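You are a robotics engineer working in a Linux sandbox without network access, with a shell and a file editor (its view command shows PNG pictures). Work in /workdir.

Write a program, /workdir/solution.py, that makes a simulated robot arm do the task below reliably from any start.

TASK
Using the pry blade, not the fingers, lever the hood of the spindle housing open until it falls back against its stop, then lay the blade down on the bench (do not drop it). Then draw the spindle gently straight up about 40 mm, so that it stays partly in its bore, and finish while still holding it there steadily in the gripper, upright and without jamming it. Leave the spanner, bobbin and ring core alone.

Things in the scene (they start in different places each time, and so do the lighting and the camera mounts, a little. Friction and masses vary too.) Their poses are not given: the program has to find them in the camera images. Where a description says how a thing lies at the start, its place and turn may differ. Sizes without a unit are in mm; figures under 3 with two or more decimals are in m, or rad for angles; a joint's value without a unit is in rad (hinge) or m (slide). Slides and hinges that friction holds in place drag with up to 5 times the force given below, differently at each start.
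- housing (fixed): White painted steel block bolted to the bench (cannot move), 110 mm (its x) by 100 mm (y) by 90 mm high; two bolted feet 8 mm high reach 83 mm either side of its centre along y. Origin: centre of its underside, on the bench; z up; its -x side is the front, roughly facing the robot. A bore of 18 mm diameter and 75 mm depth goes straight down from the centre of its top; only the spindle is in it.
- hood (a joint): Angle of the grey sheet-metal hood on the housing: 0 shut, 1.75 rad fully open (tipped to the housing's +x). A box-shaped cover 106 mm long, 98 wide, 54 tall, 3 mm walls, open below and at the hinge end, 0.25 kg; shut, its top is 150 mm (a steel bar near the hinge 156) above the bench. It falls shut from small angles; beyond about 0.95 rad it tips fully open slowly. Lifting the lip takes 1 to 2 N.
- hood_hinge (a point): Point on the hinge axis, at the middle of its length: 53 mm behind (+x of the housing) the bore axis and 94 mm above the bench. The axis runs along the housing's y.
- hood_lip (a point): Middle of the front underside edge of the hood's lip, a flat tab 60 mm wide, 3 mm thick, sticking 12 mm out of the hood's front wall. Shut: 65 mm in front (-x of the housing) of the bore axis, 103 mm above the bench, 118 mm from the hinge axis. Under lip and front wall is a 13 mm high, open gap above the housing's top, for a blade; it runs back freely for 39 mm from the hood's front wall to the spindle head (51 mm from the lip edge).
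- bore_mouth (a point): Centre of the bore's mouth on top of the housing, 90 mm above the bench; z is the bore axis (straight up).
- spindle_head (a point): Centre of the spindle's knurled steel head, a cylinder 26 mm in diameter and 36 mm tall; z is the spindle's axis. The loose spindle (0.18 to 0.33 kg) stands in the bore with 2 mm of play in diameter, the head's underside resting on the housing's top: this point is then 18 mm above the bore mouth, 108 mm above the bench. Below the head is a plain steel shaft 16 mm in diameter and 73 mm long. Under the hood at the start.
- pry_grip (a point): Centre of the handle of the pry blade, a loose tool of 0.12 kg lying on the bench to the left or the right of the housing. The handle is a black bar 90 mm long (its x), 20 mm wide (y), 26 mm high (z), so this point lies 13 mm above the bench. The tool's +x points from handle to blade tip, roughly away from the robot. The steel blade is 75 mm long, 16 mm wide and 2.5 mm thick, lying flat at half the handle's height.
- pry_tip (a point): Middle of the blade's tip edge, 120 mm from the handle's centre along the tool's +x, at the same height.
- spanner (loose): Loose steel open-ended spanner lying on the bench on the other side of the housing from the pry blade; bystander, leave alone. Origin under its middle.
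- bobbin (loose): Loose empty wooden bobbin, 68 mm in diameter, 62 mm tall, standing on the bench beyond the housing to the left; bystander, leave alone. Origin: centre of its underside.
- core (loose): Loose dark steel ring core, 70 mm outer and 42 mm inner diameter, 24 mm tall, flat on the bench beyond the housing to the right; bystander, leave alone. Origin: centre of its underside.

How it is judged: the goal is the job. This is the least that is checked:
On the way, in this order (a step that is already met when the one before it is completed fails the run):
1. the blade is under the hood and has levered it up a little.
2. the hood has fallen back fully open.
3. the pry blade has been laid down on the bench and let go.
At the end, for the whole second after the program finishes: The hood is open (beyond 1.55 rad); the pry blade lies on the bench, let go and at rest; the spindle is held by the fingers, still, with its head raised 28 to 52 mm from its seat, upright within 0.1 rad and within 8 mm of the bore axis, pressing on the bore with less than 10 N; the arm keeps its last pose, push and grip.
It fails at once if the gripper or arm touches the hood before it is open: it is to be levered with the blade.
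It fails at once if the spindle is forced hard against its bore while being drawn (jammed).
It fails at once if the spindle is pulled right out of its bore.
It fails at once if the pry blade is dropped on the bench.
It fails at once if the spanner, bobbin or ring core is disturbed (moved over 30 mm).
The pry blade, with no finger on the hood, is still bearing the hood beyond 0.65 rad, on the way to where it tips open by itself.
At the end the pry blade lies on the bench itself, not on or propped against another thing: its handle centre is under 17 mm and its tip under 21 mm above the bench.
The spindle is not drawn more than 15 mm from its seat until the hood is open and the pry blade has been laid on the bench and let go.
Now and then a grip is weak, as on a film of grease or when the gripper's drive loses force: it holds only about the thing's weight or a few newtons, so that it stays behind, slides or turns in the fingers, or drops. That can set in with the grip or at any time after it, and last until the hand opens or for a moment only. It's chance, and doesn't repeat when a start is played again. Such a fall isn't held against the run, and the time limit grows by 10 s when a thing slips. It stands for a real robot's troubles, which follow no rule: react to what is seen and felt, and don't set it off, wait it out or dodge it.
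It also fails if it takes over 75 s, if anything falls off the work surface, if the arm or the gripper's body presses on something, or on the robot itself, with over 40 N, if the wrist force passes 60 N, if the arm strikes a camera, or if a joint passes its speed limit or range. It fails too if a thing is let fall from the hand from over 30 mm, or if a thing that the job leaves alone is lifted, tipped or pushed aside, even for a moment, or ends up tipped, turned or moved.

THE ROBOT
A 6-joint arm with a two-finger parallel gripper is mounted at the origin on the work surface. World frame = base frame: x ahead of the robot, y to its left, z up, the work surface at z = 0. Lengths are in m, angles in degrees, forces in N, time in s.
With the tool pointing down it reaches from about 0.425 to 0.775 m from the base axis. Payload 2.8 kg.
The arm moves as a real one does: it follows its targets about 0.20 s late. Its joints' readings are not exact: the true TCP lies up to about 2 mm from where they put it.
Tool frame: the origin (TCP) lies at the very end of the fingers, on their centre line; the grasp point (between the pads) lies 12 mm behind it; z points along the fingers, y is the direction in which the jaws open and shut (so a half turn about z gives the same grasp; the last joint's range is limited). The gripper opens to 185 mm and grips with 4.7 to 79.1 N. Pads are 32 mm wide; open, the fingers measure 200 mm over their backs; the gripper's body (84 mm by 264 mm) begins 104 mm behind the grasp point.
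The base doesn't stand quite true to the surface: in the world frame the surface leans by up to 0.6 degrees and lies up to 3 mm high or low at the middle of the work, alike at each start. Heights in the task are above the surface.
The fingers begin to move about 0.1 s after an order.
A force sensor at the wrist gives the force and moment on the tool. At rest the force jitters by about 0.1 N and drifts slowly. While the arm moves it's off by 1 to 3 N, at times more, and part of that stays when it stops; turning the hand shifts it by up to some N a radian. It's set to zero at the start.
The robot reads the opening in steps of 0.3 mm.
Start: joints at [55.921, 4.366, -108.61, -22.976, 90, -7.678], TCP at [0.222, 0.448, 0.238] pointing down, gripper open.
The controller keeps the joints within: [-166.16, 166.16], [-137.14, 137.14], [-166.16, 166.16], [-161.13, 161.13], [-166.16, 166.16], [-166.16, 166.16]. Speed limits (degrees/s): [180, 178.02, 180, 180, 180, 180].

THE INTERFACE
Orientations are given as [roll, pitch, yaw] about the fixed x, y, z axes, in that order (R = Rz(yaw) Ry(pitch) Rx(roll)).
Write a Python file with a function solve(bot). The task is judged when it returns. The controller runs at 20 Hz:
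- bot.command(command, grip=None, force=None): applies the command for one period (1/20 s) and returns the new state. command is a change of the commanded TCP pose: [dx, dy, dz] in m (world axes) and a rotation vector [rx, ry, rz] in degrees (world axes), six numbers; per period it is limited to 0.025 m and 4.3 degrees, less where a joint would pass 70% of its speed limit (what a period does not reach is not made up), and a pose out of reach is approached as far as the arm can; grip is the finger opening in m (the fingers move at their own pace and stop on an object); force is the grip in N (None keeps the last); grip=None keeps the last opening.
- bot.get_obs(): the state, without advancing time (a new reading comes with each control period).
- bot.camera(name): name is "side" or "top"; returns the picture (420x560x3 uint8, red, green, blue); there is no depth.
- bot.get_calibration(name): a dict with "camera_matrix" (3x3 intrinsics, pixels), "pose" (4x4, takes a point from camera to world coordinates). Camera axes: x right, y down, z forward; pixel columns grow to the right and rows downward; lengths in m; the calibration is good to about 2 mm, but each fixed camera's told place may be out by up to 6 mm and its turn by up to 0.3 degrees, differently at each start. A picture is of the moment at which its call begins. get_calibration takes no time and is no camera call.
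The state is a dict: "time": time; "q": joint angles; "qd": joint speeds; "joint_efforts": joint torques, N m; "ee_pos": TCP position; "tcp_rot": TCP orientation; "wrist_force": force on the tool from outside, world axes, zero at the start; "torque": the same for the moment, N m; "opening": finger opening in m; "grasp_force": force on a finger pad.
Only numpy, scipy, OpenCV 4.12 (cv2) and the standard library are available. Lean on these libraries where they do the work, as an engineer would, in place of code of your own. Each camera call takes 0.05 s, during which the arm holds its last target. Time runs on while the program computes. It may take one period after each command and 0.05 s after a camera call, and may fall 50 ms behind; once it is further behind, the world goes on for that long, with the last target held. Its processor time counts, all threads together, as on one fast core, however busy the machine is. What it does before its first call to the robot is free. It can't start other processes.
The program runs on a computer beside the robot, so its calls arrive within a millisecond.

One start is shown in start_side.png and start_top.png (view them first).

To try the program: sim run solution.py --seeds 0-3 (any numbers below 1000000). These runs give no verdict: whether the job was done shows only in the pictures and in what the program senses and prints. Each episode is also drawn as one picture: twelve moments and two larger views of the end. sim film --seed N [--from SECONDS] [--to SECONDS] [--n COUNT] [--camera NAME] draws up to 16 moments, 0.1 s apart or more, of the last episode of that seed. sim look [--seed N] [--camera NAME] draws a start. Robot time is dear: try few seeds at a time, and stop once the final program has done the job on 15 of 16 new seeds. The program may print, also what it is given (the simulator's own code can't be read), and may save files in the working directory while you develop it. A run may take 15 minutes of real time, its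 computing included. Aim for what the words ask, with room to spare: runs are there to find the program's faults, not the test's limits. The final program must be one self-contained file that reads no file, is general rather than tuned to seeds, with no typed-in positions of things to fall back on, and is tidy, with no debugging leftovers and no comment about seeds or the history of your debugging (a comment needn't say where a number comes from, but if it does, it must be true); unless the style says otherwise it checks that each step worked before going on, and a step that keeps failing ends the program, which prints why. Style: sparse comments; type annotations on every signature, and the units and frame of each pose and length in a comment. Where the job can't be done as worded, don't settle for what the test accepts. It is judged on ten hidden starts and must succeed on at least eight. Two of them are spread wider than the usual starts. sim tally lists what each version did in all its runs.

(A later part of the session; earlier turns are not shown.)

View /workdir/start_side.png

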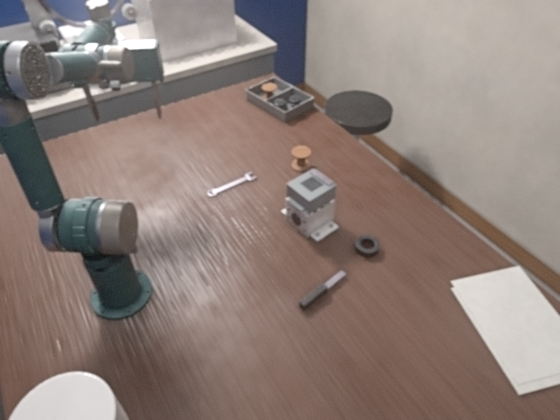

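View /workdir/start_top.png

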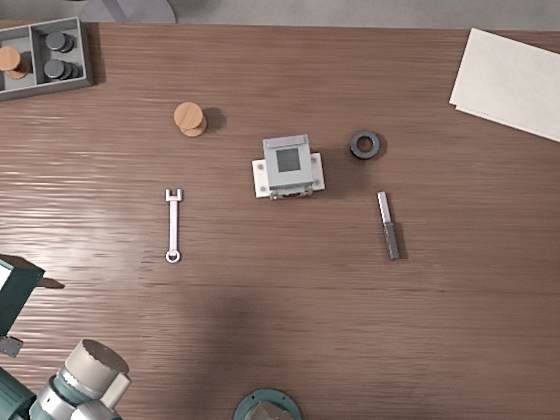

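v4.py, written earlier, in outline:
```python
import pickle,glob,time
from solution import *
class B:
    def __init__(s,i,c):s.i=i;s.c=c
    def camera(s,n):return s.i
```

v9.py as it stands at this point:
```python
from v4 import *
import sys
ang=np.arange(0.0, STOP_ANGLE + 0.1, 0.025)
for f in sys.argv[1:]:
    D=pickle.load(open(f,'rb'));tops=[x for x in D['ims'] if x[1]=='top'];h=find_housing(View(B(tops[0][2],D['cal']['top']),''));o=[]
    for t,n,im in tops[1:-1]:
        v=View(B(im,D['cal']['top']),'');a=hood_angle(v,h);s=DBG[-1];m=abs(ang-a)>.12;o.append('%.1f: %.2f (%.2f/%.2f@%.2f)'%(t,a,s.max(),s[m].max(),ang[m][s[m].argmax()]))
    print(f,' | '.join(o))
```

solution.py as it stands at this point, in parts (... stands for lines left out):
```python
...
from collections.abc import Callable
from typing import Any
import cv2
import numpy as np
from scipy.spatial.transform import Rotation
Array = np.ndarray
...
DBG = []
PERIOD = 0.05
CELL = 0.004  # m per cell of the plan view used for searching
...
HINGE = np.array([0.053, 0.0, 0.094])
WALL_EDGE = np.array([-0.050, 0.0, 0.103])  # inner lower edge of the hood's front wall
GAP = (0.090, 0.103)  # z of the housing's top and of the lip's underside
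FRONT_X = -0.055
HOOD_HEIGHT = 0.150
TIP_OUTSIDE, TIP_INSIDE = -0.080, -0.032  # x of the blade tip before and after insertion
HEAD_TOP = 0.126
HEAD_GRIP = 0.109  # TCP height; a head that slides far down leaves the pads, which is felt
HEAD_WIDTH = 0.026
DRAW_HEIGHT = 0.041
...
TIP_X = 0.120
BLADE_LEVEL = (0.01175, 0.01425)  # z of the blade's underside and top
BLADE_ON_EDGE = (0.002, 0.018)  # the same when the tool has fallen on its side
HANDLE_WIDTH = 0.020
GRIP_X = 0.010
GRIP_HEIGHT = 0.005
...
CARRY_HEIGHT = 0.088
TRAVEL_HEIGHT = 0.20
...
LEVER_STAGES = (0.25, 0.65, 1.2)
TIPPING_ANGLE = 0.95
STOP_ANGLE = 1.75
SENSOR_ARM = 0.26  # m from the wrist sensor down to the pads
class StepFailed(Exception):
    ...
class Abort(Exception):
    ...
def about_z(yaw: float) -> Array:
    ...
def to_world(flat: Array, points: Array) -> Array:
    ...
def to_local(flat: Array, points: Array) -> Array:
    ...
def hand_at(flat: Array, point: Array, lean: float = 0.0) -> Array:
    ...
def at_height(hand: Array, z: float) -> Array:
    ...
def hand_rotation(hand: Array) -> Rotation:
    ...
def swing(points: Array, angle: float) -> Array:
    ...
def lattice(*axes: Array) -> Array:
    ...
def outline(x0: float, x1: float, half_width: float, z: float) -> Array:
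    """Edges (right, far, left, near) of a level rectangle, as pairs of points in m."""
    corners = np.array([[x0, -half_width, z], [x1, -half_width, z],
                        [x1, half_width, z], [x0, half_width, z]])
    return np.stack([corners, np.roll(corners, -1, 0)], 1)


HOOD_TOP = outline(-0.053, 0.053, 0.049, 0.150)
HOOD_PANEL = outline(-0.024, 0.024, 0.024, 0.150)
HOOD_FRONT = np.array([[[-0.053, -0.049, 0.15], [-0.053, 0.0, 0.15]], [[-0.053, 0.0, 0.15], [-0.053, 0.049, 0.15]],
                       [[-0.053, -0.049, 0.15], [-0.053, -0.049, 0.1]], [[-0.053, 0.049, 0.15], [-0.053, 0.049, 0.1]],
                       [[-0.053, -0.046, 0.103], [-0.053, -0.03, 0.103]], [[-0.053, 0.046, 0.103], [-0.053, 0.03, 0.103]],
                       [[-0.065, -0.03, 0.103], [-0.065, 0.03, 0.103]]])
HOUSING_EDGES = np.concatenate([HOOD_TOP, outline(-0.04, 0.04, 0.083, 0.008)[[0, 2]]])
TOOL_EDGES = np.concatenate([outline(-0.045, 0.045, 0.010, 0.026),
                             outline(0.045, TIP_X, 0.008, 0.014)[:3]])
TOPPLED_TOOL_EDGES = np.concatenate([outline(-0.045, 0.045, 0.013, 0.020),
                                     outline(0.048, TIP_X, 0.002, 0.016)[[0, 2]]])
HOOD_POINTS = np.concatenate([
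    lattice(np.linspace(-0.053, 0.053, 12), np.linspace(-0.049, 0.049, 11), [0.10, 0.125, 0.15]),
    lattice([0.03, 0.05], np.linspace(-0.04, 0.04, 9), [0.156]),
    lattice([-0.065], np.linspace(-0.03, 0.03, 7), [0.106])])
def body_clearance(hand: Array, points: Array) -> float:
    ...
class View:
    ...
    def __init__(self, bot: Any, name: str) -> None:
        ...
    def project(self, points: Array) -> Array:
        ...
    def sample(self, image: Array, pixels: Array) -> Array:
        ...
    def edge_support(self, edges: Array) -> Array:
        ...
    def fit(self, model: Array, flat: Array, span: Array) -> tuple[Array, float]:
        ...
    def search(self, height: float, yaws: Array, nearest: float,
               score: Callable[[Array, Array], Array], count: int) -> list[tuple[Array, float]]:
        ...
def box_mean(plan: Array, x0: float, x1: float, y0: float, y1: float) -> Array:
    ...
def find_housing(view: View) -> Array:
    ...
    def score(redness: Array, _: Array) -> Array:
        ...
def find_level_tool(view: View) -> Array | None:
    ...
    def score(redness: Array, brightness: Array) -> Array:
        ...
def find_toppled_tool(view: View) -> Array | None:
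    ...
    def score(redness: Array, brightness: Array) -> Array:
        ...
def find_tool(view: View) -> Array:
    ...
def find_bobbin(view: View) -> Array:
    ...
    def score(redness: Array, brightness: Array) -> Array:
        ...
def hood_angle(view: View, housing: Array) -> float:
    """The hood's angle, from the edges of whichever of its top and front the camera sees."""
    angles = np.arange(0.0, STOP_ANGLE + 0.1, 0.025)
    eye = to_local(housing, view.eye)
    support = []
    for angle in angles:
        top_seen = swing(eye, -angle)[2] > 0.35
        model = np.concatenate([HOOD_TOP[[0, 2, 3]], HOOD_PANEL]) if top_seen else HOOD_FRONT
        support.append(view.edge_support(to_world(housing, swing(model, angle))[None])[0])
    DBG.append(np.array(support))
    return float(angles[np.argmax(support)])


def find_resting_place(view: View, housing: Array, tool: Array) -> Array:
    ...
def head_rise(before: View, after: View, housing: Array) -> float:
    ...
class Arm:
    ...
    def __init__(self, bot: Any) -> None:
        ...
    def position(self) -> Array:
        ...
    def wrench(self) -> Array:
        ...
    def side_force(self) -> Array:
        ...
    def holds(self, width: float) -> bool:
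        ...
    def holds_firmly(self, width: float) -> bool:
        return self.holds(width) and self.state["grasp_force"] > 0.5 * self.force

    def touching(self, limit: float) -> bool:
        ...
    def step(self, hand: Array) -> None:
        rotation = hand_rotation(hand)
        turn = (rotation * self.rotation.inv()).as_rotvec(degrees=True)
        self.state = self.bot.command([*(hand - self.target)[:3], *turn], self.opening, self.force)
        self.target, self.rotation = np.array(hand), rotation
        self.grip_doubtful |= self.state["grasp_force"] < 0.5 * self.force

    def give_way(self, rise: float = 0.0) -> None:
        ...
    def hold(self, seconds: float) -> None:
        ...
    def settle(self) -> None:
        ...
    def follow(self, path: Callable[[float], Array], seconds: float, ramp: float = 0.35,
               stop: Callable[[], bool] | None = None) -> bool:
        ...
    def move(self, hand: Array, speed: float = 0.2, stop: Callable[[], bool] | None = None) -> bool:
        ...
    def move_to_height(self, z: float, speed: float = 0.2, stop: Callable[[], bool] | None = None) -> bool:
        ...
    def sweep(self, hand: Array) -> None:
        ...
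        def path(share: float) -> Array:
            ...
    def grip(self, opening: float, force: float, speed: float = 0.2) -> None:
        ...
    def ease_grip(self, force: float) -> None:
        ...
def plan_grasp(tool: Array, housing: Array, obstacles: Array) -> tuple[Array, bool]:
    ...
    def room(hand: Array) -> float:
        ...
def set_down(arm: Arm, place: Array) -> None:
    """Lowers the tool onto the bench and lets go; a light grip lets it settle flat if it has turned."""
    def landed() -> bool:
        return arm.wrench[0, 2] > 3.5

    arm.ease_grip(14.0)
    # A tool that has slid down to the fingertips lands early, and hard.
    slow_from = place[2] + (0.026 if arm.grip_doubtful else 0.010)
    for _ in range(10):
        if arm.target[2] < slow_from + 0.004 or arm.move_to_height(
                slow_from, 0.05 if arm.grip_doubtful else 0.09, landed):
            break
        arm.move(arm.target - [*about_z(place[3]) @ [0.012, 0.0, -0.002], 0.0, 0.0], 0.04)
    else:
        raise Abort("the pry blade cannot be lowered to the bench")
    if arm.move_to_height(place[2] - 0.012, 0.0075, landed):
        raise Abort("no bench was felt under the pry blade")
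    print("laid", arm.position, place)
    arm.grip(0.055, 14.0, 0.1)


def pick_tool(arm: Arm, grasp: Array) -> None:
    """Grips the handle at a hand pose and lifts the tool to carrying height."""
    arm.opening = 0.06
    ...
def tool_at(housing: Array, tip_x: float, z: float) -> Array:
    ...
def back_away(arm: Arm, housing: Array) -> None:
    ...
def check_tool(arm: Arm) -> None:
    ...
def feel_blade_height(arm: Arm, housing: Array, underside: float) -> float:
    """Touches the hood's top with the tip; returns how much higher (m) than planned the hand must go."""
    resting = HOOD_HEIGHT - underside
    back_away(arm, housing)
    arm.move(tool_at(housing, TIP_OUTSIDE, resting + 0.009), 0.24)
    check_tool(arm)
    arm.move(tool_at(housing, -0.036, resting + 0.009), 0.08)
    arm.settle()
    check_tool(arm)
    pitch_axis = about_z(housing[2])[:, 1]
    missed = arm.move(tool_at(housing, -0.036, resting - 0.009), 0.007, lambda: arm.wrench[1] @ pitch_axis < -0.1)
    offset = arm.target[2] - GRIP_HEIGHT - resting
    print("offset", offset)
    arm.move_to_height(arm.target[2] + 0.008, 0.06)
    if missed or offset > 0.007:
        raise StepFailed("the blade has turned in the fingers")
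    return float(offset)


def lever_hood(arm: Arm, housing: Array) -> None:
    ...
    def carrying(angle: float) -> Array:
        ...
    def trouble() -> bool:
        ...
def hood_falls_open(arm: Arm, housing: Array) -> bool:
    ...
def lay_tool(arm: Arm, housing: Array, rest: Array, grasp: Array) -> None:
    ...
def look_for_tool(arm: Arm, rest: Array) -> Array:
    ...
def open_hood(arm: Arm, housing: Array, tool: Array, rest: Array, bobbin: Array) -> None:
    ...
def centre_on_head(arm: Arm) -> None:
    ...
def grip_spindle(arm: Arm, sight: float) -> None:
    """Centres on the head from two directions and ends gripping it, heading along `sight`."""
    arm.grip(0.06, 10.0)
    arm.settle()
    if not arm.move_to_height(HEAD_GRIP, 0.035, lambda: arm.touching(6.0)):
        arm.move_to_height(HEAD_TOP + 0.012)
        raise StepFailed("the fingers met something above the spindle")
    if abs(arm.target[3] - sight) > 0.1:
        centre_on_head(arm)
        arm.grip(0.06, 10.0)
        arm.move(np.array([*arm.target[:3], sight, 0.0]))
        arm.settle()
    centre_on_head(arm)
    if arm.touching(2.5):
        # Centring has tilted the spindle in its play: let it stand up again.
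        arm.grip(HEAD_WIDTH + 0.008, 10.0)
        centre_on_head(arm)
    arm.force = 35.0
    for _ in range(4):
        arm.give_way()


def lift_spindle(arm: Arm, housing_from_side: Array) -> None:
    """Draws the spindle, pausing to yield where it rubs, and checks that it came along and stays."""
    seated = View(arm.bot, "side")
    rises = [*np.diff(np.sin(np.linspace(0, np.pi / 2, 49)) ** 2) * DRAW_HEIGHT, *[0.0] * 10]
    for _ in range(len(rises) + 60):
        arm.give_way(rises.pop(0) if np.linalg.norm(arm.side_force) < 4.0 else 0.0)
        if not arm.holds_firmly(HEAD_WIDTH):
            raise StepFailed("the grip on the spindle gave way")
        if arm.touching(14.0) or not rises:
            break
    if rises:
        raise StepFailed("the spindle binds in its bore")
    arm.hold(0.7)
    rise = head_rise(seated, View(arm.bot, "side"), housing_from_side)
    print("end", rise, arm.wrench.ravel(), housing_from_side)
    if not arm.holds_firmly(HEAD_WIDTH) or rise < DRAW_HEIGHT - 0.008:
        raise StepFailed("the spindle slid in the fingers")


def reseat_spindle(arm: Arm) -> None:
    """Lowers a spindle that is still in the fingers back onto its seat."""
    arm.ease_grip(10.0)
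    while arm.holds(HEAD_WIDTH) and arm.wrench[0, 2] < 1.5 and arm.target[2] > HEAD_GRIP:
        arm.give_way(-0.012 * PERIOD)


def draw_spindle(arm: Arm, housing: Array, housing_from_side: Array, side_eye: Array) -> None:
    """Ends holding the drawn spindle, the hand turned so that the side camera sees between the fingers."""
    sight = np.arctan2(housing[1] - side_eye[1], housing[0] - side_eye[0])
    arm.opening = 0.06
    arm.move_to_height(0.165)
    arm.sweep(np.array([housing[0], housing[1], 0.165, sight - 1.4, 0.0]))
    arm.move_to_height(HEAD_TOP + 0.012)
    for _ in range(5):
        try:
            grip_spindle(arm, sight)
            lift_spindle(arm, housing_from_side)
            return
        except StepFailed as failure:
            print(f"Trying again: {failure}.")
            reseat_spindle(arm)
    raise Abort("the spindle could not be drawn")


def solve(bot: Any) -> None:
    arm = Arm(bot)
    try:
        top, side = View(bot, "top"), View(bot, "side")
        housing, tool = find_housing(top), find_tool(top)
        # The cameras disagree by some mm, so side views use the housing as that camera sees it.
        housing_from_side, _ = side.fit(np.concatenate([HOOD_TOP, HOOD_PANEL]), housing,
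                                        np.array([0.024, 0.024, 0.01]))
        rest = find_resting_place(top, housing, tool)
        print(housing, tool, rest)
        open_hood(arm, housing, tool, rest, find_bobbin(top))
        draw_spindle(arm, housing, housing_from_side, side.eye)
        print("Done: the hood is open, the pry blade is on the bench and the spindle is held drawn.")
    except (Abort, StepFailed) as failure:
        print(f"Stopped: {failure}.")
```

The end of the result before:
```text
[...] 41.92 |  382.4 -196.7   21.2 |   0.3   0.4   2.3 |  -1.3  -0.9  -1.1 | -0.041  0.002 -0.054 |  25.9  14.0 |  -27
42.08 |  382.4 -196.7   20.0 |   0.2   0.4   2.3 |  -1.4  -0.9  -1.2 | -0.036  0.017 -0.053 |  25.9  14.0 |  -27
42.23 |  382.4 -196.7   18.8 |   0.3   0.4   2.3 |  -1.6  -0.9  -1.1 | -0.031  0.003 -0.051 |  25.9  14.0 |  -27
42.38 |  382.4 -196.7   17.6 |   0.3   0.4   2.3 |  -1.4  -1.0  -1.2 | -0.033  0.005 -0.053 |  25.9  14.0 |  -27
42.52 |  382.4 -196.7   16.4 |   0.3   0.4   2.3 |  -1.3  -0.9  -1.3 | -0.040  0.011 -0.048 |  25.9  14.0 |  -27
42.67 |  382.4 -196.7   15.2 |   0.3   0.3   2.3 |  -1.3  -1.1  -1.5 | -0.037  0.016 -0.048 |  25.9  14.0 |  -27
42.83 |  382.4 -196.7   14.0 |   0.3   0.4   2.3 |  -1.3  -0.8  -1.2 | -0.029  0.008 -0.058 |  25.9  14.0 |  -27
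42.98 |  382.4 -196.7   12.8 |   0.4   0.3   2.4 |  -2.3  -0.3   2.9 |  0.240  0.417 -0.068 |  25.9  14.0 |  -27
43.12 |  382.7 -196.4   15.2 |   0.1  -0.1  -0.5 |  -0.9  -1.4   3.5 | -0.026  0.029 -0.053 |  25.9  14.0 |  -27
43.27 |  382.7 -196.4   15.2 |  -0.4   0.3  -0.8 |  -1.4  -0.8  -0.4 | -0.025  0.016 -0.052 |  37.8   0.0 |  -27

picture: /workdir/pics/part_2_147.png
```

```bash
cd /workdir; python3 - <<'E'
s=open('solution.py').read()
def rep(a,b):
    global s
    assert a in s,a
    s=s.replace(a,b)
rep('''    return float(angles[np.argmax(support)])''','''    # Open, the hood's inner edges can pass for a smaller angle; short of open, only bench lies there.
    if max(support[-7:]) > 0.5:
        return float(angles[-7:][np.argmax(support[-7:])])
    return float(angles[np.argmax(support)])''')
rep('''        raise Abort("no bench was felt under the pry blade")
''','''        raise Abort("no bench was felt under the pry blade")
    if arm.target[2] > place[2] + 0.005:
        arm.ease_grip(8.0)
        arm.move_to_height(place[2] + 0.002, 0.005, lambda: arm.wrench[0, 2] > 10.0)
    arm.hold(0.1)
    if arm.wrench[0, 2] > 8.0:
        arm.move_to_height(arm.target[2] + 0.001)
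''')
rep("arm.grip(0.055, 14.0, 0.1)","arm.grip(0.055, 8.0, 0.1)")
rep('''    missed = arm.move(tool_at(housing, -0.036, resting - 0.009), 0.007, lambda: arm.wrench[1] @ pitch_axis < -0.1)
''','''    missed = arm.move(tool_at(housing, -0.036, resting - 0.009), 0.007,
                      lambda: arm.wrench[1] @ pitch_axis < -0.1 or not arm.holds_firmly(HANDLE_WIDTH))
''')
rep('''    if missed or offset''','''    check_tool(arm)
    if missed or offset''')
rep("0.5 * self.force","0.7 * self.force")
rep("arm.force = 35.0","arm.force = 40.0")
open('solution.py','w').write(s)
E
sed -i 's/force==35/force==40/' wrap.py
cat > v10.py <<'E'
from v4 import *
def variants(before,after,housing):
    sight = housing[:2] - before.eye[:2]
    facing = np.array([housing[0], housing[1], np.arctan2(sight[1], sight[0])])
    rises = np.arange(0.0, 0.056, 0.001);out=[]
    for z0,z1,w in((.075,.146,.008),(.07,.13,.008),(.07,.14,.005)):
      patch = to_world(facing, lattice([0.0], np.linspace(-w,w, 5), np.linspace(z0,z1, 24)))
      a = before.sample(before.features, before.project(patch)[None])
      b = after.sample(after.features, after.project(patch + np.outer(rises, [0, 0, 1])[:, None]))
      out.append(rises[np.abs(a-b).mean((1,2)).argmin()])
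      A=a[...,0]-a[...,0].mean(1,keepdims=True);Bb=b[...,0]-b[...,0].mean(1,keepdims=True)
      out.append(rises[((A*Bb).sum(1)/np.linalg.norm(Bb,axis=1)).argmax()])
    return np.round(np.array(out)*1000)
for f in sorted(glob.glob('rec/*.pkl')):
    D=pickle.load(open(f,'rb'));I=D['ims'];S=[x for x in I if x[1]=='side']
    if len(S)<4 or f.endswith('6392.pkl'):continue
    V=lambda im,n='side':View(B(im,D['cal'][n]),'')
    h=find_housing(V(I[0][2],'top'));hs,_=V(S[0][2]).fit(np.concatenate([HOOD_TOP, HOOD_PANEL]),h,np.array([.024,.024,.01]))
    L=D['log'];z=lambda t:L[np.searchsorted(L[:,0],t-1e-6).clip(0,len(L)-1),6]
    print(f,round(z(S[-2][0])-z(S[-3][0])),variants(V(S[-3][2]),V(S[-2][2]),hs),end=' ')
    M=[x for x in I if x[1]=='mid']
    if M:print(round(M[0][0]*1000-z(S[-3][0])),variants(V(S[-3][2]),V(M[0][2]),hs),end='')
    print()
E
python3 v10.py; python3 v9.py rec/3381.pkl
```

```text
rec/0219.pkl 40 [49. 55. 51. 55. 50. 55.] 
rec/0246.pkl 41 [40. 36. 42. 43. 41. 39.] 
rec/0774.pkl 41 [39. 42. 38. 41. 38. 42.] 23 [21. 25. 16. 24. 21. 24.]
rec/0981.pkl 40 [43. 48. 43. 43. 42. 44.] 
rec/1381.pkl 41 [37. 41. 37. 40. 37. 41.] 22 [19. 22. 20.  0. 18. 22.]
rec/1784.pkl 41 [40. 42. 40. 41. 41. 41.] 22 [22. 23. 22. 24. 22. 23.]
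rec/1873.pkl 42 [42. 42. 43. 43. 42. 42.] 23 [22. 22. 23. 24. 22. 22.]
rec/3254.pkl 41 [40. 42. 41. 41. 40. 42.] 
rec/3381.pkl 41 [41. 45. 41. 43. 40. 45.] 22 [20. 26. 19. 24.  6. 26.]
rec/3464.pkl 40 [43. 48. 44. 43. 43. 47.] 
rec/4470.pkl 41 [42. 44. 43. 44. 42. 43.] 
rec/5883.pkl 40 [40. 40. 40. 41. 39. 40.] 
rec/6279.pkl 41 [42. 45. 45. 45. 42. 43.] 
rec/3381.pkl 17.1: 0.25 (0.67/0.53@0.50) | 18.3: 0.00 (0.57/0.47@0.33) | 18.8: 0.00 (0.61/0.50@0.33) | 29.1: 0.00 (0.63/0.51@0.33) | 29.4: 0.00 (0.63/0.51@0.33) | 44.6: 0.25 (0.69/0.54@0.50) | 45.8: 0.65 (0.64/0.56@0.80) | 48.0: 1.75 (0.73/0.73@1.28) | 48.3: 1.75 (0.72/0.72@1.28) | 48.5: 1.75 (0.72/0.72@1.28) | 48.8: 1.75 (0.72/0.72@1.28) | 49.0: 1.75 (0.72/0.72@1.28) | 49.3: 1.75 (0.72/0.72@1.28) | 49.5: 1.75 (0.72/0.72@1.28) | 49.8: 1.75 (0.72/0.72@1.28) | 50.0: 1.75 (0.72/0.72@1.28) | 50.3: 1.75 (0.72/0.72@1.28)
```

```bash
cd /workdir; python3 - <<'E'
import re
s=open('solution.py').read()
def rep(a,b):
    global s
    assert a in s,a
    s=s.replace(a,b)
s=''.join(l for l in s.splitlines(True) if not re.match(r'\s*(DBG|print\("(laid|offset|front|centred|end)"|print\(housing)',l))
i=s.index("HOOD_FRONT =");j=s.index("HOUSING_EDGES =")
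s=s[:i]+'''HALF_FRONT = np.array([[[-0.053, 0.0, 0.150], [-0.053, 0.049, 0.150]],
                       [[-0.053, 0.049, 0.150], [-0.053, 0.049, 0.100]],
                       [[-0.053, 0.046, 0.103], [-0.053, 0.030, 0.103]]])
HOOD_FRONT = np.concatenate([HALF_FRONT, HALF_FRONT * [1, -1, 1], outline(-0.065, -0.053, 0.03, 0.103)[3:]])
'''+s[j:]
rep("HOOD_TOP = outline","# Edges and surface points, m: the shut hood's in the housing frame, the tool's in its own.\nHOOD_TOP = outline")
rep('''    # Open, the hood's inner edges can pass for a smaller angle; short of open, only bench lies there.
    if max(support[-7:]) > 0.5:
        return float(angles[-7:][np.argmax(support[-7:])])
    return float(angles[np.argmax(support)])''','''    # An open hood's inner edges can pass for a smaller angle, so a good fit at the stop wins.
    at_stop = np.where(angles > STOP_ANGLE - 0.09, support, 0.0)
    return float(angles[np.argmax(at_stop if at_stop.max() > 0.5 else support)])''')
rep("def lift_spindle(arm: Arm, housing_from_side: Array) -> None:","def lift_spindle(arm: Arm, housing_from_side: Array) -> float:")
rep('''"""Draws the spindle, pausing to yield where it rubs, and checks that it came along and stays."""''','''"""Draws the spindle, pausing to yield where it rubs; returns the rise (m) seen once it is still."""''')
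rep('''rise < DRAW_HEIGHT - 0.008:
        raise StepFailed("the spindle slid in the fingers")
''','''rise < DRAW_HEIGHT - 0.0085:
        raise StepFailed("the spindle slid in the fingers")
    return rise
''')
rep("side_eye: Array) -> None:","side_eye: Array) -> float:")
rep('''"""Ends holding the drawn spindle, the hand turned so that the side camera sees between the fingers."""
''','''"""Ends holding the drawn spindle; returns its rise (m)."""
    # On this heading the side camera sees the head between the fingers.
''')
rep('''            lift_spindle(arm, housing_from_side)
            return
''','''            return lift_spindle(arm, housing_from_side)
''')
rep('''        draw_spindle(arm, housing, housing_from_side, side.eye)
        print("Done: the hood is open, the pry blade is on the bench and the spindle is held drawn.")
''','''        print("The hood is open and the pry blade is on the bench.")
        rise = draw_spindle(arm, housing, housing_from_side, side.eye)
        print(f"Done: the spindle is seen {rise * 1000:.0f} mm up, pulling {-arm.wrench[0, 2]:.1f} N "
              f"with {np.linalg.norm(arm.side_force):.1f} N to the side.")
''')
open('solution.py','w').write(s)
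E
cat solution.py; awk 'length>115' solution.py
```

```text
"""Lever the spindle housing's hood open with the pry blade, then draw the spindle.

Units: m, rad, N, N m, s. Frames:
  world    the robot's base frame, z up, bench at z = 0
  housing  origin under the bore on the bench, -x the front, z up
  tool     origin under the handle's centre on the bench, +x towards the tip, z up
A flat pose is [x, y, yaw] in the world. A hand pose is [x, y, z, yaw, lean]: the TCP
in the world, pointing down, jaws square to the heading `yaw`, tilted by `lean` about it.
"""
from collections.abc import Callable
from typing import Any

import cv2
import numpy as np
from scipy.spatial.transform import Rotation

Array = np.ndarray
cv2.setNumThreads(1)

PERIOD = 0.05
CELL = 0.004  # m per cell of the plan view used for searching

# Housing frame, m.
HINGE = np.array([0.053, 0.0, 0.094])
WALL_EDGE = np.array([-0.050, 0.0, 0.103])  # inner lower edge of the hood's front wall
GAP = (0.090, 0.103)  # z of the housing's top and of the lip's underside
FRONT_X = -0.055
HOOD_HEIGHT = 0.150
TIP_OUTSIDE, TIP_INSIDE = -0.080, -0.032  # x of the blade tip before and after insertion
HEAD_TOP = 0.126
HEAD_GRIP = 0.109  # TCP height; a head that slides far down leaves the pads, which is felt
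HEAD_WIDTH = 0.026
DRAW_HEIGHT = 0.041

# Tool frame, m.
TIP_X = 0.120
BLADE_LEVEL = (0.01175, 0.01425)  # z of the blade's underside and top
BLADE_ON_EDGE = (0.002, 0.018)  # the same when the tool has fallen on its side
HANDLE_WIDTH = 0.020
GRIP_X = 0.010
GRIP_HEIGHT = 0.005

# World heights of the TCP, m.
CARRY_HEIGHT = 0.088
TRAVEL_HEIGHT = 0.20

# Hood angles, rad.
LEVER_STAGES = (0.25, 0.65, 1.2)
TIPPING_ANGLE = 0.95
STOP_ANGLE = 1.75

SENSOR_ARM = 0.26  # m from the wrist sensor down to the pads


class StepFailed(Exception):
    """A step did not work, but may on another try."""


class Abort(Exception):
    """The job cannot go on."""


# ---------------------------------------------------------------- geometry

def about_z(yaw: float) -> Array:
    c, s = np.cos(yaw), np.sin(yaw)
    return np.array([[c, -s, 0.0], [s, c, 0.0], [0.0, 0.0, 1.0]])


def to_world(flat: Array, points: Array) -> Array:
    """Points (m) from the frame of a flat pose into the world."""
    return np.asarray(points) @ about_z(flat[2]).T + [flat[0], flat[1], 0.0]


def to_local(flat: Array, points: Array) -> Array:
    """World points (m) into the frame of a flat pose."""
    return (np.asarray(points) - [flat[0], flat[1], 0.0]) @ about_z(flat[2])


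def hand_at(flat: Array, point: Array, lean: float = 0.0) -> Array:
    """Hand pose at a point (m) of a flat pose's frame, heading along its x."""
    return np.array([*to_world(flat, point), flat[2], lean])


def at_height(hand: Array, z: float) -> Array:
    return np.array([hand[0], hand[1], z, hand[3], hand[4]])


def hand_rotation(hand: Array) -> Rotation:
    return Rotation.from_euler("xyz", [np.pi + hand[4], 0.0, hand[3]])


def swing(points: Array, angle: float) -> Array:
    """Where points of the shut hood (housing frame, m) lie at a hood angle."""
    return (points - HINGE) @ Rotation.from_rotvec([0.0, angle, 0.0]).as_matrix().T + HINGE


def lattice(*axes: Array) -> Array:
    return np.stack(np.meshgrid(*axes, indexing="ij"), -1).reshape(-1, len(axes))


def outline(x0: float, x1: float, half_width: float, z: float) -> Array:
    """Edges (right, far, left, near) of a level rectangle, as pairs of points in m."""
    corners = np.array([[x0, -half_width, z], [x1, -half_width, z],
                        [x1, half_width, z], [x0, half_width, z]])
    return np.stack([corners, np.roll(corners, -1, 0)], 1)


# Edges and surface points, m: the shut hood's in the housing frame, the tool's in its own.
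HOOD_TOP = outline(-0.053, 0.053, 0.049, 0.150)
HOOD_PANEL = outline(-0.024, 0.024, 0.024, 0.150)
HALF_FRONT = np.array([[[-0.053, 0.0, 0.150], [-0.053, 0.049, 0.150]],
                       [[-0.053, 0.049, 0.150], [-0.053, 0.049, 0.100]],
                       [[-0.053, 0.046, 0.103], [-0.053, 0.030, 0.103]]])
HOOD_FRONT = np.concatenate([HALF_FRONT, HALF_FRONT * [1, -1, 1], outline(-0.065, -0.053, 0.03, 0.103)[3:]])
HOUSING_EDGES = np.concatenate([HOOD_TOP, outline(-0.04, 0.04, 0.083, 0.008)[[0, 2]]])
TOOL_EDGES = np.concatenate([outline(-0.045, 0.045, 0.010, 0.026),
                             outline(0.045, TIP_X, 0.008, 0.014)[:3]])
TOPPLED_TOOL_EDGES = np.concatenate([outline(-0.045, 0.045, 0.013, 0.020),
                                     outline(0.048, TIP_X, 0.002, 0.016)[[0, 2]]])
HOOD_POINTS = np.concatenate([
    lattice(np.linspace(-0.053, 0.053, 12), np.linspace(-0.049, 0.049, 11), [0.10, 0.125, 0.15]),
    lattice([0.03, 0.05], np.linspace(-0.04, 0.04, 9), [0.156]),
    lattice([-0.065], np.linspace(-0.03, 0.03, 7), [0.106])])


def body_clearance(hand: Array, points: Array) -> float:
    """Distance (m) from the gripper's body to the nearest of some world points."""
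    local = hand_rotation(hand).inv().apply(points - hand[:3])
    outside = np.abs(local - [0.0, 0.0, -0.166]) - [0.042, 0.132, 0.05]
    return float(np.linalg.norm(np.clip(outside, 0.0, None), axis=1).min())


# ---------------------------------------------------------------- vision

class View:
    """One picture, as brightness and redness: the bench is reddish, the parts are not."""

    def __init__(self, bot: Any, name: str) -> None:
        image = bot.camera(name).astype(np.float32)
        calibration = bot.get_calibration(name)
        pose = np.asarray(calibration["pose"])
        self.projection = calibration["camera_matrix"] @ np.linalg.inv(pose)[:3]
        self.eye = pose[:3, 3]
        log = cv2.log(image + 12.0)
        self.redness = cv2.transform(log, np.array([[3.0, -1.5, -1.5]]))
        self.brightness = cv2.transform(log, np.full((1, 3), 1 / 3))
        grey = cv2.transform(image, np.full((1, 3), 1 / 300))
        self.features = cv2.GaussianBlur(cv2.merge([grey, self.redness]), (0, 0), 0.6)

    def project(self, points: Array) -> Array:
        """Pixels of world points (m)."""
        rays = points @ self.projection[:, :3].T + self.projection[:, 3]
        return rays[..., :2] / rays[..., 2:]

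    def sample(self, image: Array, pixels: Array) -> Array:
        where = pixels.astype(np.float32).reshape(len(pixels), -1, 2)
        values = cv2.remap(image, where, None, cv2.INTER_CUBIC, borderMode=cv2.BORDER_REPLICATE)
        return values.reshape(*pixels.shape[:-1], *image.shape[2:])

    def edge_support(self, edges: Array) -> Array:
        """Contrast across the edges of each candidate; edges are (candidate, edge, end, xyz)."""
        pixels = self.project(edges)
        start, along = pixels[..., :1, :], pixels[..., 1:, :] - pixels[..., :1, :]
        length = np.linalg.norm(along, axis=-1, keepdims=True) + 1e-6
        across = 0.8 * along[..., ::-1] * [1, -1] / length
        spots = start + along * np.linspace(0.08, 0.92, 9)[:, None]
        step = self.sample(self.features, spots + across) - self.sample(self.features, spots - across)
        weight = np.sqrt(length[..., 0, 0])
        return (np.sqrt(np.linalg.norm(step.mean(2), axis=-1)) * weight).sum(1) / weight.sum(1)

    def fit(self, model: Array, flat: Array, span: Array) -> tuple[Array, float]:
        """The flat pose within +-span of a guess whose model edges fit best, and its support."""
        for count in (13, 5, 5, 5):
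            poses = flat + lattice(*[np.linspace(-1, 1, count)] * 3) * span
            x, y, yaw = poses.T[:, :, None, None]
            level = (model[..., 0] + 1j * model[..., 1]) * np.exp(1j * yaw) + x + 1j * y
            height = np.broadcast_to(model[..., 2], level.shape)
            support = self.edge_support(np.stack([level.real, level.imag, height], -1))
            flat, span = poses[support.argmax()], span * 2 / (count - 1)
        return flat, float(support.max())

    def search(self, height: float, yaws: Array, nearest: float,
               score: Callable[[Array, Array], Array], count: int) -> list[tuple[Array, float]]:
        """The best distinct flat poses, with scores, of a template on plan views at a height (m)."""
        axis = np.arange(-0.5, 0.5, CELL)
        cells = np.array([[0, CELL, axis[0]], [CELL, 0, axis[0]], [0, 0, 1]])
        peaks = []
        for yaw in yaws:
            plane = about_z(yaw)
            plane[:, 2] = [0.5, 0.0, height]
            warp = self.projection @ np.vstack([plane, [0, 0, 1]]) @ cells
            scores = score(*(cv2.warpPerspective(image, warp, (len(axis),) * 2,
                                                 flags=cv2.INTER_LINEAR | cv2.WARP_INVERSE_MAP)
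                             for image in (self.redness, self.brightness)))
            spot = (axis[:, None] + 1j * axis) * np.exp(1j * yaw) + 0.5
            reachable = (spot.real > nearest) & (abs(spot) < 0.8) & (abs(spot.imag) < 0.45)
            best = np.where(reachable, scores, -np.inf).argmax()
            peaks.append((scores.flat[best], spot.flat[best].real, spot.flat[best].imag, yaw))
        found: list[tuple[Array, float]] = []
        for peak, *flat in sorted(peaks, reverse=True):
            if all(np.hypot(*(flat - other)[:2]) > 0.05 for other, _ in found):
                found.append((np.array(flat), float(peak)))
        return found[:count]


def box_mean(plan: Array, x0: float, x1: float, y0: float, y1: float) -> Array:
    """For each cell of a plan view, the mean over a box (m) placed relative to it."""
    mean = cv2.blur(plan, (round((y1 - y0) / CELL), round((x1 - x0) / CELL)))
    return np.roll(mean, (-round((x0 + x1) / 2 / CELL), -round((y0 + y1) / 2 / CELL)), (0, 1))


def find_housing(view: View) -> Array:
    """Flat pose of the housing, its hood shut."""
    def score(redness: Array, _: Array) -> Array:
        around = [box_mean(redness, *box) for box in (
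            (-0.088, -0.072, -0.06, 0.06), (0.072, 0.088, -0.06, 0.06),
            (-0.05, 0.03, 0.092, 0.108), (-0.05, 0.03, -0.108, -0.092))]
        block = box_mean(redness, -0.06, 0.06, -0.05, 0.05)
        feet = box_mean(redness, -0.055, 0.02, -0.078, 0.078)
        return np.min(around, 0) - (block + feet) / 2

    guesses = view.search(0.08, np.radians(np.arange(-48, 49, 12)), 0.35, score, 2)
    fits = [view.fit(HOUSING_EDGES, guess, np.array([0.016, 0.016, 0.25])) for guess, _ in guesses]
    flat, support = max(fits, key=lambda fit: fit[1])
    if support < 0.45:
        raise Abort("the housing cannot be seen")
    return flat


def find_level_tool(view: View) -> Array | None:
    """Flat pose of the pry blade: a colourless bar that steps from dark handle to bright blade."""
    def score(redness: Array, brightness: Array) -> Array:
        handle = [(x, x + 0.04, -0.006, 0.006) for x in (-0.04, 0.0)]
        blade = [(x, x + 0.032, -0.006, 0.006) for x in (0.052, 0.084)]
        beside = np.minimum(box_mean(redness, -0.045, 0.12, 0.018, 0.03),
                            box_mean(redness, -0.045, 0.12, -0.03, -0.018))
        bar = beside - np.max([box_mean(redness, *box) for box in handle + blade], 0)
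        shine = (np.min([box_mean(brightness, *box) for box in blade], 0)
                 - np.max([box_mean(brightness, *box) for box in handle], 0))
        return np.clip(bar + 0.05, 0, None) * np.clip(shine, 0, 0.5)

    centre_line = np.array([lattice(np.linspace(x, x + 0.028, 8), [-0.002, 0.002], [z])
                            for x, z in ((0.008, 0.026), (0.054, 0.014))])
    matches = []
    for guess, peak in view.search(0.018, np.radians(np.arange(-180, 180, 6)), 0.24, score, 4):
        flat, support = view.fit(TOOL_EDGES, guess, np.array([0.010, 0.010, 0.12]))
        handle, blade = view.sample(view.brightness, view.project(to_world(flat, centre_line))).mean(1)
        quality = support * min(1.0, (blade - handle) / 0.25)
        if quality > 0.5:
            matches.append((quality ** 2 * peak, flat))
    return max(matches, key=lambda match: match[0])[1] if matches else None


def find_toppled_tool(view: View) -> Array | None:
    """Flat pose of the pry blade on its side: a dark, colourless bar with a thin line at one end."""
    def score(redness: Array, brightness: Array) -> Array:
        handle = [(x, x + 0.04, -0.01, 0.01) for x in (-0.04, 0.0)]
        around = [(-0.044, 0.044, 0.02, 0.032), (-0.044, 0.044, -0.032, -0.02), (-0.068, -0.056, -0.012, 0.012),
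                  (0.056, 0.116, 0.008, 0.02), (0.056, 0.116, -0.02, -0.008)]
        bench = np.min([box_mean(redness, *box) for box in around], 0)
        bar = bench - np.max([box_mean(redness, *box) for box in handle], 0)
        line = bench - box_mean(redness, 0.056, 0.116, -0.004, 0.004)
        dark = box_mean(brightness, -0.04, 0.04, -0.01, 0.01) < box_mean(brightness, -0.06, 0.06, -0.06, 0.06) + 0.1
        return np.where(dark, bar + np.minimum(line, bar), -1.0)

    guess, peak = view.search(0.016, np.radians(np.arange(-180, 180, 4)), 0.24, score, 1)[0]
    flat, support = view.fit(TOPPLED_TOOL_EDGES, guess, np.array([0.008, 0.008, 0.08]))
    return flat if peak > 0.25 and support > 0.45 else None


def find_tool(view: View) -> Array:
    for finder in (find_level_tool, find_toppled_tool):
        flat = finder(view)
        if flat is not None:
            return flat
    raise StepFailed("the pry blade cannot be seen on the bench")


def find_bobbin(view: View) -> Array:
    """World points (m) on the bobbin, the one thing redder than the bench around it."""
    def score(redness: Array, brightness: Array) -> Array:
        glow = redness + 0.5 * brightness
        return box_mean(glow, -0.024, 0.024, -0.024, 0.024) - np.max(
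            [box_mean(glow, x - 0.012, x + 0.012, y - 0.012, y + 0.012)
             for x, y in ((0.056, 0.0), (-0.064, 0.0), (0.0, 0.06), (0.0, -0.06))], 0)

    flat, _ = view.search(0.062, np.zeros(1), 0.35, score, 1)[0]
    radius, turn, z = lattice([0.0, 0.017, 0.034], np.linspace(0, 2 * np.pi, 17), [0.03, 0.062]).T
    return to_world(flat, np.stack([radius * np.cos(turn), radius * np.sin(turn), z], 1))


def hood_angle(view: View, housing: Array) -> float:
    """The hood's angle, from the edges of whichever of its top and front the camera sees."""
    angles = np.arange(0.0, STOP_ANGLE + 0.1, 0.025)
    eye = to_local(housing, view.eye)
    support = []
    for angle in angles:
        top_seen = swing(eye, -angle)[2] > 0.35
        model = np.concatenate([HOOD_TOP[[0, 2, 3]], HOOD_PANEL]) if top_seen else HOOD_FRONT
        support.append(view.edge_support(to_world(housing, swing(model, angle))[None])[0])
    # An open hood's inner edges can pass for a smaller angle, so a good fit at the stop wins.
    at_stop = np.where(angles > STOP_ANGLE - 0.09, support, 0.0)
    return float(angles[np.argmax(at_stop if at_stop.max() > 0.5 else support)])


def find_resting_place(view: View, housing: Array, tool: Array) -> Array:
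    """Flat pose of a bare patch of bench where the tool can be laid by an upright hand."""
    redness = np.clip(view.redness * 100 + 60, 0, 255).astype(np.uint8)
< truncated lines 310-457 >
...e

    def ease_grip(self, force: float) -> None:
        """Lowers the grip force by stages; a sudden cut lets the load slide."""
        while self.force > force:
            self.force = max(force, 0.75 * self.force)
            self.step(self.target)


# ---------------------------------------------------------------- the pry blade

def plan_grasp(tool: Array, housing: Array, obstacles: Array) -> tuple[Array, bool]:
    """A hand pose on the handle whose body clears some world points, and whether it suits levering."""
    def room(hand: Array) -> float:
        return min(body_clearance(hand, obstacles), np.hypot(hand[0], hand[1]) - 0.315, 0.022)

    if abs(tool[2] - np.arctan2(tool[1], tool[0])) > 2.6:
        raise Abort("the pry blade points at the robot, beyond the turn of the wrist")
    away = np.sign(to_local(tool, [housing[0], housing[1], 0.0])[1])
    options = [hand_at(tool, [x, 0.0, GRIP_HEIGHT + 0.024 * lean], away * lean)
               for lean in (0.0, 0.12, 0.24, 0.35, 0.43, 0.5) for x in (GRIP_X, -0.008, -0.025, 0.03)]
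    best = int(np.argmax([room(option) for option in options]))
    if room(options[best]) < 0.008:
        raise Abort("the pry blade lies too close to the hood or the base to be gripped")
    return options[best], best == 0


def set_down(arm: Arm, place: Array) -> None:
    """Lowers the tool onto the bench and lets go; a light grip lets it settle flat if it has turned."""
    def landed() -> bool:
        return arm.wrench[0, 2] > 3.5

    arm.ease_grip(14.0)
    # A tool that has slid down to the fingertips lands early, and hard.
    slow_from = place[2] + (0.026 if arm.grip_doubtful else 0.010)
    for _ in range(10):
        if arm.target[2] < slow_from + 0.004 or arm.move_to_height(
                slow_from, 0.05 if arm.grip_doubtful else 0.09, landed):
            break
        arm.move(arm.target - [*about_z(place[3]) @ [0.012, 0.0, -0.002], 0.0, 0.0], 0.04)
    else:
        raise Abort("the pry blade cannot be lowered to the bench")
    if arm.move_to_height(place[2] - 0.012, 0.0075, landed):
        raise Abort("no bench was felt under the pry blade")
    if arm.target[2] > place[2] + 0.005:
        arm.ease_grip(8.0)
        arm.move_to_height(place[2] + 0.002, 0.005, lambda: arm.wrench[0, 2] > 10.0)
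    arm.hold(0.1)
    if arm.wrench[0, 2] > 8.0:
        arm.move_to_height(arm.target[2] + 0.001)
    arm.grip(0.055, 8.0, 0.1)


def pick_tool(arm: Arm, grasp: Array) -> None:
    """Grips the handle at a hand pose and lifts the tool to carrying height."""
    arm.opening = 0.06
    above = at_height(grasp, grasp[2] + 0.033)
    if np.hypot(*(grasp - arm.target)[:2]) > 0.06:
        arm.sweep(at_height(grasp, TRAVEL_HEIGHT))
    else:
        arm.move_to_height(above[2] + 0.01)
    arm.move(above)
    arm.settle()
    for _ in range(3):
        if not arm.move(grasp, 0.035, lambda: arm.touching(6.0)):
            arm.move_to_height(arm.target[2] + 0.002)
            if arm.target[2] > grasp[2] + 0.010:
                raise StepFailed("the fingers met something above the handle")
        arm.grip(0.0, 15.0, 0.08)
        arm.grip(0.0, 60.0)
        if not arm.holds(HANDLE_WIDTH):
            raise StepFailed("the fingers missed the handle")
        if arm.move_to_height(CARRY_HEIGHT, 0.11, lambda: not arm.holds_firmly(HANDLE_WIDTH)):
            return
        if not arm.holds(HANDLE_WIDTH):
            raise StepFailed("the pry blade stayed behind")
        print("The grip on the pry blade is weak: gripping again.")
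        set_down(arm, grasp)
    raise StepFailed("the grip on the pry blade stays weak")


def tool_at(housing: Array, tip_x: float, z: float) -> Array:
    """Hand pose that puts the tool's tip at tip_x and its underside at z of the housing frame (m)."""
    return hand_at(housing, [tip_x - TIP_X + GRIP_X, 0.0, z + GRIP_HEIGHT])


def back_away(arm: Arm, housing: Array) -> None:
    """Draws the tool straight back until its tip is in front of the hood's lip."""
    reach = to_local(housing, arm.target[:3])[0] + TIP_X - GRIP_X - TIP_OUTSIDE
    distance = min(reach, np.hypot(*arm.target[:2]) - 0.25)
    if distance > 0.002:
        arm.move(arm.target - [*about_z(housing[2]) @ [distance, 0.0, 0.0], 0.0, 0.0])


def check_tool(arm: Arm) -> None:
    if not arm.holds_firmly(HANDLE_WIDTH):
        raise StepFailed("the grip on the pry blade gave way")


def feel_blade_height(arm: Arm, housing: Array, underside: float) -> float:
    """Touches the hood's top with the tip; returns how much higher (m) than planned the hand must go."""
    resting = HOOD_HEIGHT - underside
    back_away(arm, housing)
    arm.move(tool_at(housing, TIP_OUTSIDE, resting + 0.009), 0.24)
    check_tool(arm)
    arm.move(tool_at(housing, -0.036, resting + 0.009), 0.08)
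    arm.settle()
    check_tool(arm)
    pitch_axis = about_z(housing[2])[:, 1]
    missed = arm.move(tool_at(housing, -0.036, resting - 0.009), 0.007,
                      lambda: arm.wrench[1] @ pitch_axis < -0.1 or not arm.holds_firmly(HANDLE_WIDTH))
    offset = arm.target[2] - GRIP_HEIGHT - resting
    arm.move_to_height(arm.target[2] + 0.008, 0.06)
    check_tool(arm)
    if missed or offset > 0.007:
        raise StepFailed("the blade has turned in the fingers")
    return float(offset)


def lever_hood(arm: Arm, housing: Array) -> None:
    """Slides the blade into the gap and carries the hood's front wall along its arc."""
    on_edge = arm.state["opening"] > HANDLE_WIDTH + 0.003
    blade = np.array(BLADE_ON_EDGE if on_edge else BLADE_LEVEL)
    underside, top = blade - feel_blade_height(arm, housing, blade[0])

    def carrying(angle: float) -> Array:
        x, _, z = swing(WALL_EDGE, angle)
        return tool_at(housing, x + TIP_INSIDE - WALL_EDGE[0], z - top)

    def trouble() -> bool:
        return arm.touching(6.0) or not arm.holds_firmly(HANDLE_WIDTH)

    height = GAP[1] - 0.005 - top
    back_away(arm, housing)
    arm.hold(0.1)
    arm.move(tool_at(housing, TIP_OUTSIDE, height), 0.11)
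    arm.settle()
    if on_edge:
        # Too tall for the gap: feel for the housing's front and raise the lip before sliding in.
        if arm.move(tool_at(housing, FRONT_X + 0.015, height), 0.012, lambda: abs(arm.side_force).max() > 1.5):
            raise StepFailed("the blade did not find the housing's front")
        arm.move(arm.target - [*about_z(housing[2]) @ [0.002, 0.0, 0.0], 0.0, 0.0])
        height = GAP[0] + 0.005 - underside
        arm.move_to_height(height + GRIP_HEIGHT, 0.025)
        arm.hold(0.2)
    if not arm.move(tool_at(housing, TIP_INSIDE, height), 0.025, trouble):
        raise StepFailed("the blade did not enter the gap")
    angles = [(height + top - GAP[1]) / (HINGE[0] - WALL_EDGE[0]), *LEVER_STAGES]
    for low, high in zip(angles, angles[1:]):
        if not arm.follow(lambda share: carrying(low + share * (high - low)), 2.3 * (high - low), stop=trouble):
            raise StepFailed("the blade caught or slipped while levering")
        if high < TIPPING_ANGLE and hood_angle(View(arm.bot, "top"), housing) < high - 0.15:
            raise StepFailed("the hood did not follow the blade")


def hood_falls_open(arm: Arm, housing: Array) -> bool:
    """Watches a hood that is past tipping until it rests against its stop."""
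    for _ in range(12):
        angle = hood_angle(View(arm.bot, "top"), housing)
        if not TIPPING_ANGLE - 0.2 < angle < STOP_ANGLE - 0.11:
            break
        arm.hold(0.2)
    return angle >= STOP_ANGLE - 0.11


def lay_tool(arm: Arm, housing: Array, rest: Array, grasp: Array) -> None:
    """Carries the tool round the housing to a flat pose and sets it down at the grasp's lean."""
    place = hand_at(rest, [GRIP_X, 0.0, grasp[2]], grasp[4])
    x, y, z = to_local(housing, arm.target[:3])
    if abs(y) < 0.1:
        side = np.sign(to_local(housing, place[:3])[1])
        arm.move(np.array([*to_world(housing, [x, 0.13 * side, z]), *arm.target[3:]]), 0.24)
    arm.sweep(at_height(place, CARRY_HEIGHT))
    arm.settle()
    if not arm.holds(HANDLE_WIDTH):
        raise StepFailed("the pry blade slipped out of the fingers")
    set_down(arm, place)


def look_for_tool(arm: Arm, rest: Array) -> Array:
    """Swings the open hand out of the top camera's way and finds the tool again."""
    arm.opening = 0.06
    arm.hold(0.15)
    arm.move_to_height(TRAVEL_HEIGHT, 0.26)
    bearing = 1.15 * np.sign(rest[1])
    arm.sweep(np.array([0.45 * np.cos(bearing), 0.45 * np.sin(bearing), TRAVEL_HEIGHT, bearing, 0.0]))
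    arm.hold(0.1)
    return find_tool(View(arm.bot, "top"))


def open_hood(arm: Arm, housing: Array, tool: Array, rest: Array, bobbin: Array) -> None:
    """Ends with the hood open and the tool laid on the bench; each retry starts from a fresh grip."""
    levered = is_open = False
    tool_known = True
    grasp = arm.target
    for _ in range(7):
        try:
            if not arm.holds(HANDLE_WIDTH):
                if not tool_known:
                    tool = look_for_tool(arm, rest)
                    is_open = is_open or (levered and hood_falls_open(arm, housing))
                hood = to_world(housing, swing(HOOD_POINTS, STOP_ANGLE * is_open))
                grasp, suits_levering = plan_grasp(tool, housing, np.concatenate([hood, bobbin]))
                pick_tool(arm, grasp)
                if not suits_levering:
                    print("Moving the pry blade to where it can be gripped upright.")
                elif not is_open:
                    levered = True
                    lever_hood(arm, housing)
            back_away(arm, housing)
            is_open = is_open or (levered and hood_falls_open(arm, housing))
            tool_known = not (arm.grip_doubtful or levered)
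            lay_tool(arm, housing, rest, grasp)
            if is_open:
                return
            centre = to_world(rest, [GRIP_X - to_local(tool, grasp[:3])[0], 0.0, 0.0])
            tool = np.array([centre[0], centre[1], rest[2]])
        except StepFailed as failure:
            print(f"Trying again: {failure}.")
            tool_known, arm.grip_doubtful = False, True
    if arm.holds(HANDLE_WIDTH):
        back_away(arm, housing)
        lay_tool(arm, housing, rest, grasp)
    raise Abort("the pry blade could not be laid down" if is_open else "the hood could not be opened")


# ---------------------------------------------------------------- the spindle

def centre_on_head(arm: Arm) -> None:
    """Closes lightly on the head, giving way sideways until both pads bear equally."""
    arm.force, arm.opening = 6.0, float(arm.state["opening"])
    calm = 0
    for _ in range(100):
        arm.opening = max(0.0, arm.opening - 0.05 * PERIOD)
        arm.give_way()
        if arm.state["opening"] < HEAD_WIDTH - 0.004:
            raise StepFailed("the fingers missed the spindle's head")
        balanced = arm.state["opening"] < HEAD_WIDTH + 0.001 and np.linalg.norm(arm.side_force) < 1.5
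        calm = calm + 1 if balanced else 0
        if calm == 3:
            arm.opening = 0.0
            return
    raise StepFailed("the fingers did not centre on the spindle's head")


def grip_spindle(arm: Arm, sight: float) -> None:
    """Centres on the head from two directions and ends gripping it, heading along `sight`."""
    arm.grip(0.06, 10.0)
    arm.settle()
    if not arm.move_to_height(HEAD_GRIP, 0.035, lambda: arm.touching(6.0)):
        arm.move_to_height(HEAD_TOP + 0.012)
        raise StepFailed("the fingers met something above the spindle")
    if abs(arm.target[3] - sight) > 0.1:
        centre_on_head(arm)
        arm.grip(0.06, 10.0)
        arm.move(np.array([*arm.target[:3], sight, 0.0]))
        arm.settle()
    centre_on_head(arm)
    if arm.touching(2.5):
        # Centring has tilted the spindle in its play: let it stand up again.
        arm.grip(HEAD_WIDTH + 0.008, 10.0)
        centre_on_head(arm)
    arm.force = 40.0
    for _ in range(4):
        arm.give_way()


def lift_spindle(arm: Arm, housing_from_side: Array) -> float:
    """Draws the spindle, pausing to yield where it rubs; returns the rise (m) seen once it is still."""
    seated = View(arm.bot, "side")
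    rises = [*np.diff(np.sin(np.linspace(0, np.pi / 2, 49)) ** 2) * DRAW_HEIGHT, *[0.0] * 10]
    for _ in range(len(rises) + 60):
        arm.give_way(rises.pop(0) if np.linalg.norm(arm.side_force) < 4.0 else 0.0)
        if not arm.holds_firmly(HEAD_WIDTH):
            raise StepFailed("the grip on the spindle gave way")
        if arm.touching(14.0) or not rises:
            break
    if rises:
        raise StepFailed("the spindle binds in its bore")
    arm.hold(0.7)
    rise = head_rise(seated, View(arm.bot, "side"), housing_from_side)
    if not arm.holds_firmly(HEAD_WIDTH) or rise < DRAW_HEIGHT - 0.0085:
        raise StepFailed("the spindle slid in the fingers")
    return rise


def reseat_spindle(arm: Arm) -> None:
    """Lowers a spindle that is still in the fingers back onto its seat."""
    arm.ease_grip(10.0)
    while arm.holds(HEAD_WIDTH) and arm.wrench[0, 2] < 1.5 and arm.target[2] > HEAD_GRIP:
        arm.give_way(-0.012 * PERIOD)


def draw_spindle(arm: Arm, housing: Array, housing_from_side: Array, side_eye: Array) -> float:
    """Ends holding the drawn spindle; returns its rise (m)."""
    # On this heading the side camera sees the head between the fingers.
    sight = np.arctan2(housing[1] - side_eye[1], housing[0] - side_eye[0])
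    arm.opening = 0.06
    arm.move_to_height(0.165)
    arm.sweep(np.array([housing[0], housing[1], 0.165, sight - 1.4, 0.0]))
    arm.move_to_height(HEAD_TOP + 0.012)
    for _ in range(5):
        try:
            grip_spindle(arm, sight)
            return lift_spindle(arm, housing_from_side)
        except StepFailed as failure:
            print(f"Trying again: {failure}.")
            reseat_spindle(arm)
    raise Abort("the spindle could not be drawn")


def solve(bot: Any) -> None:
    arm = Arm(bot)
    try:
        top, side = View(bot, "top"), View(bot, "side")
        housing, tool = find_housing(top), find_tool(top)
        # The cameras disagree by some mm, so side views use the housing as that camera sees it.
        housing_from_side, _ = side.fit(np.concatenate([HOOD_TOP, HOOD_PANEL]), housing,
                                        np.array([0.024, 0.024, 0.01]))
        rest = find_resting_place(top, housing, tool)
        open_hood(arm, housing, tool, rest, find_bobbin(top))
        print("The hood is open and the pry blade is on the bench.")
        rise = draw_spindle(arm, housing, housing_from_side, side.eye)
        print(f"Done: the spindle is seen {rise * 1000:.0f} mm up, pulling {-arm.wrench[0, 2]:.1f} N "
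              f"with {np.linalg.norm(arm.side_force):.1f} N to the side.")
    except (Abort, StepFailed) as failure:
        print(f"Stopped: {failure}.")
        dark = box_mean(brightness, -0.04, 0.04, -0.01, 0.01) < box_mean(brightness, -0.06, 0.06, -0.06, 0.06) + 0.1
```

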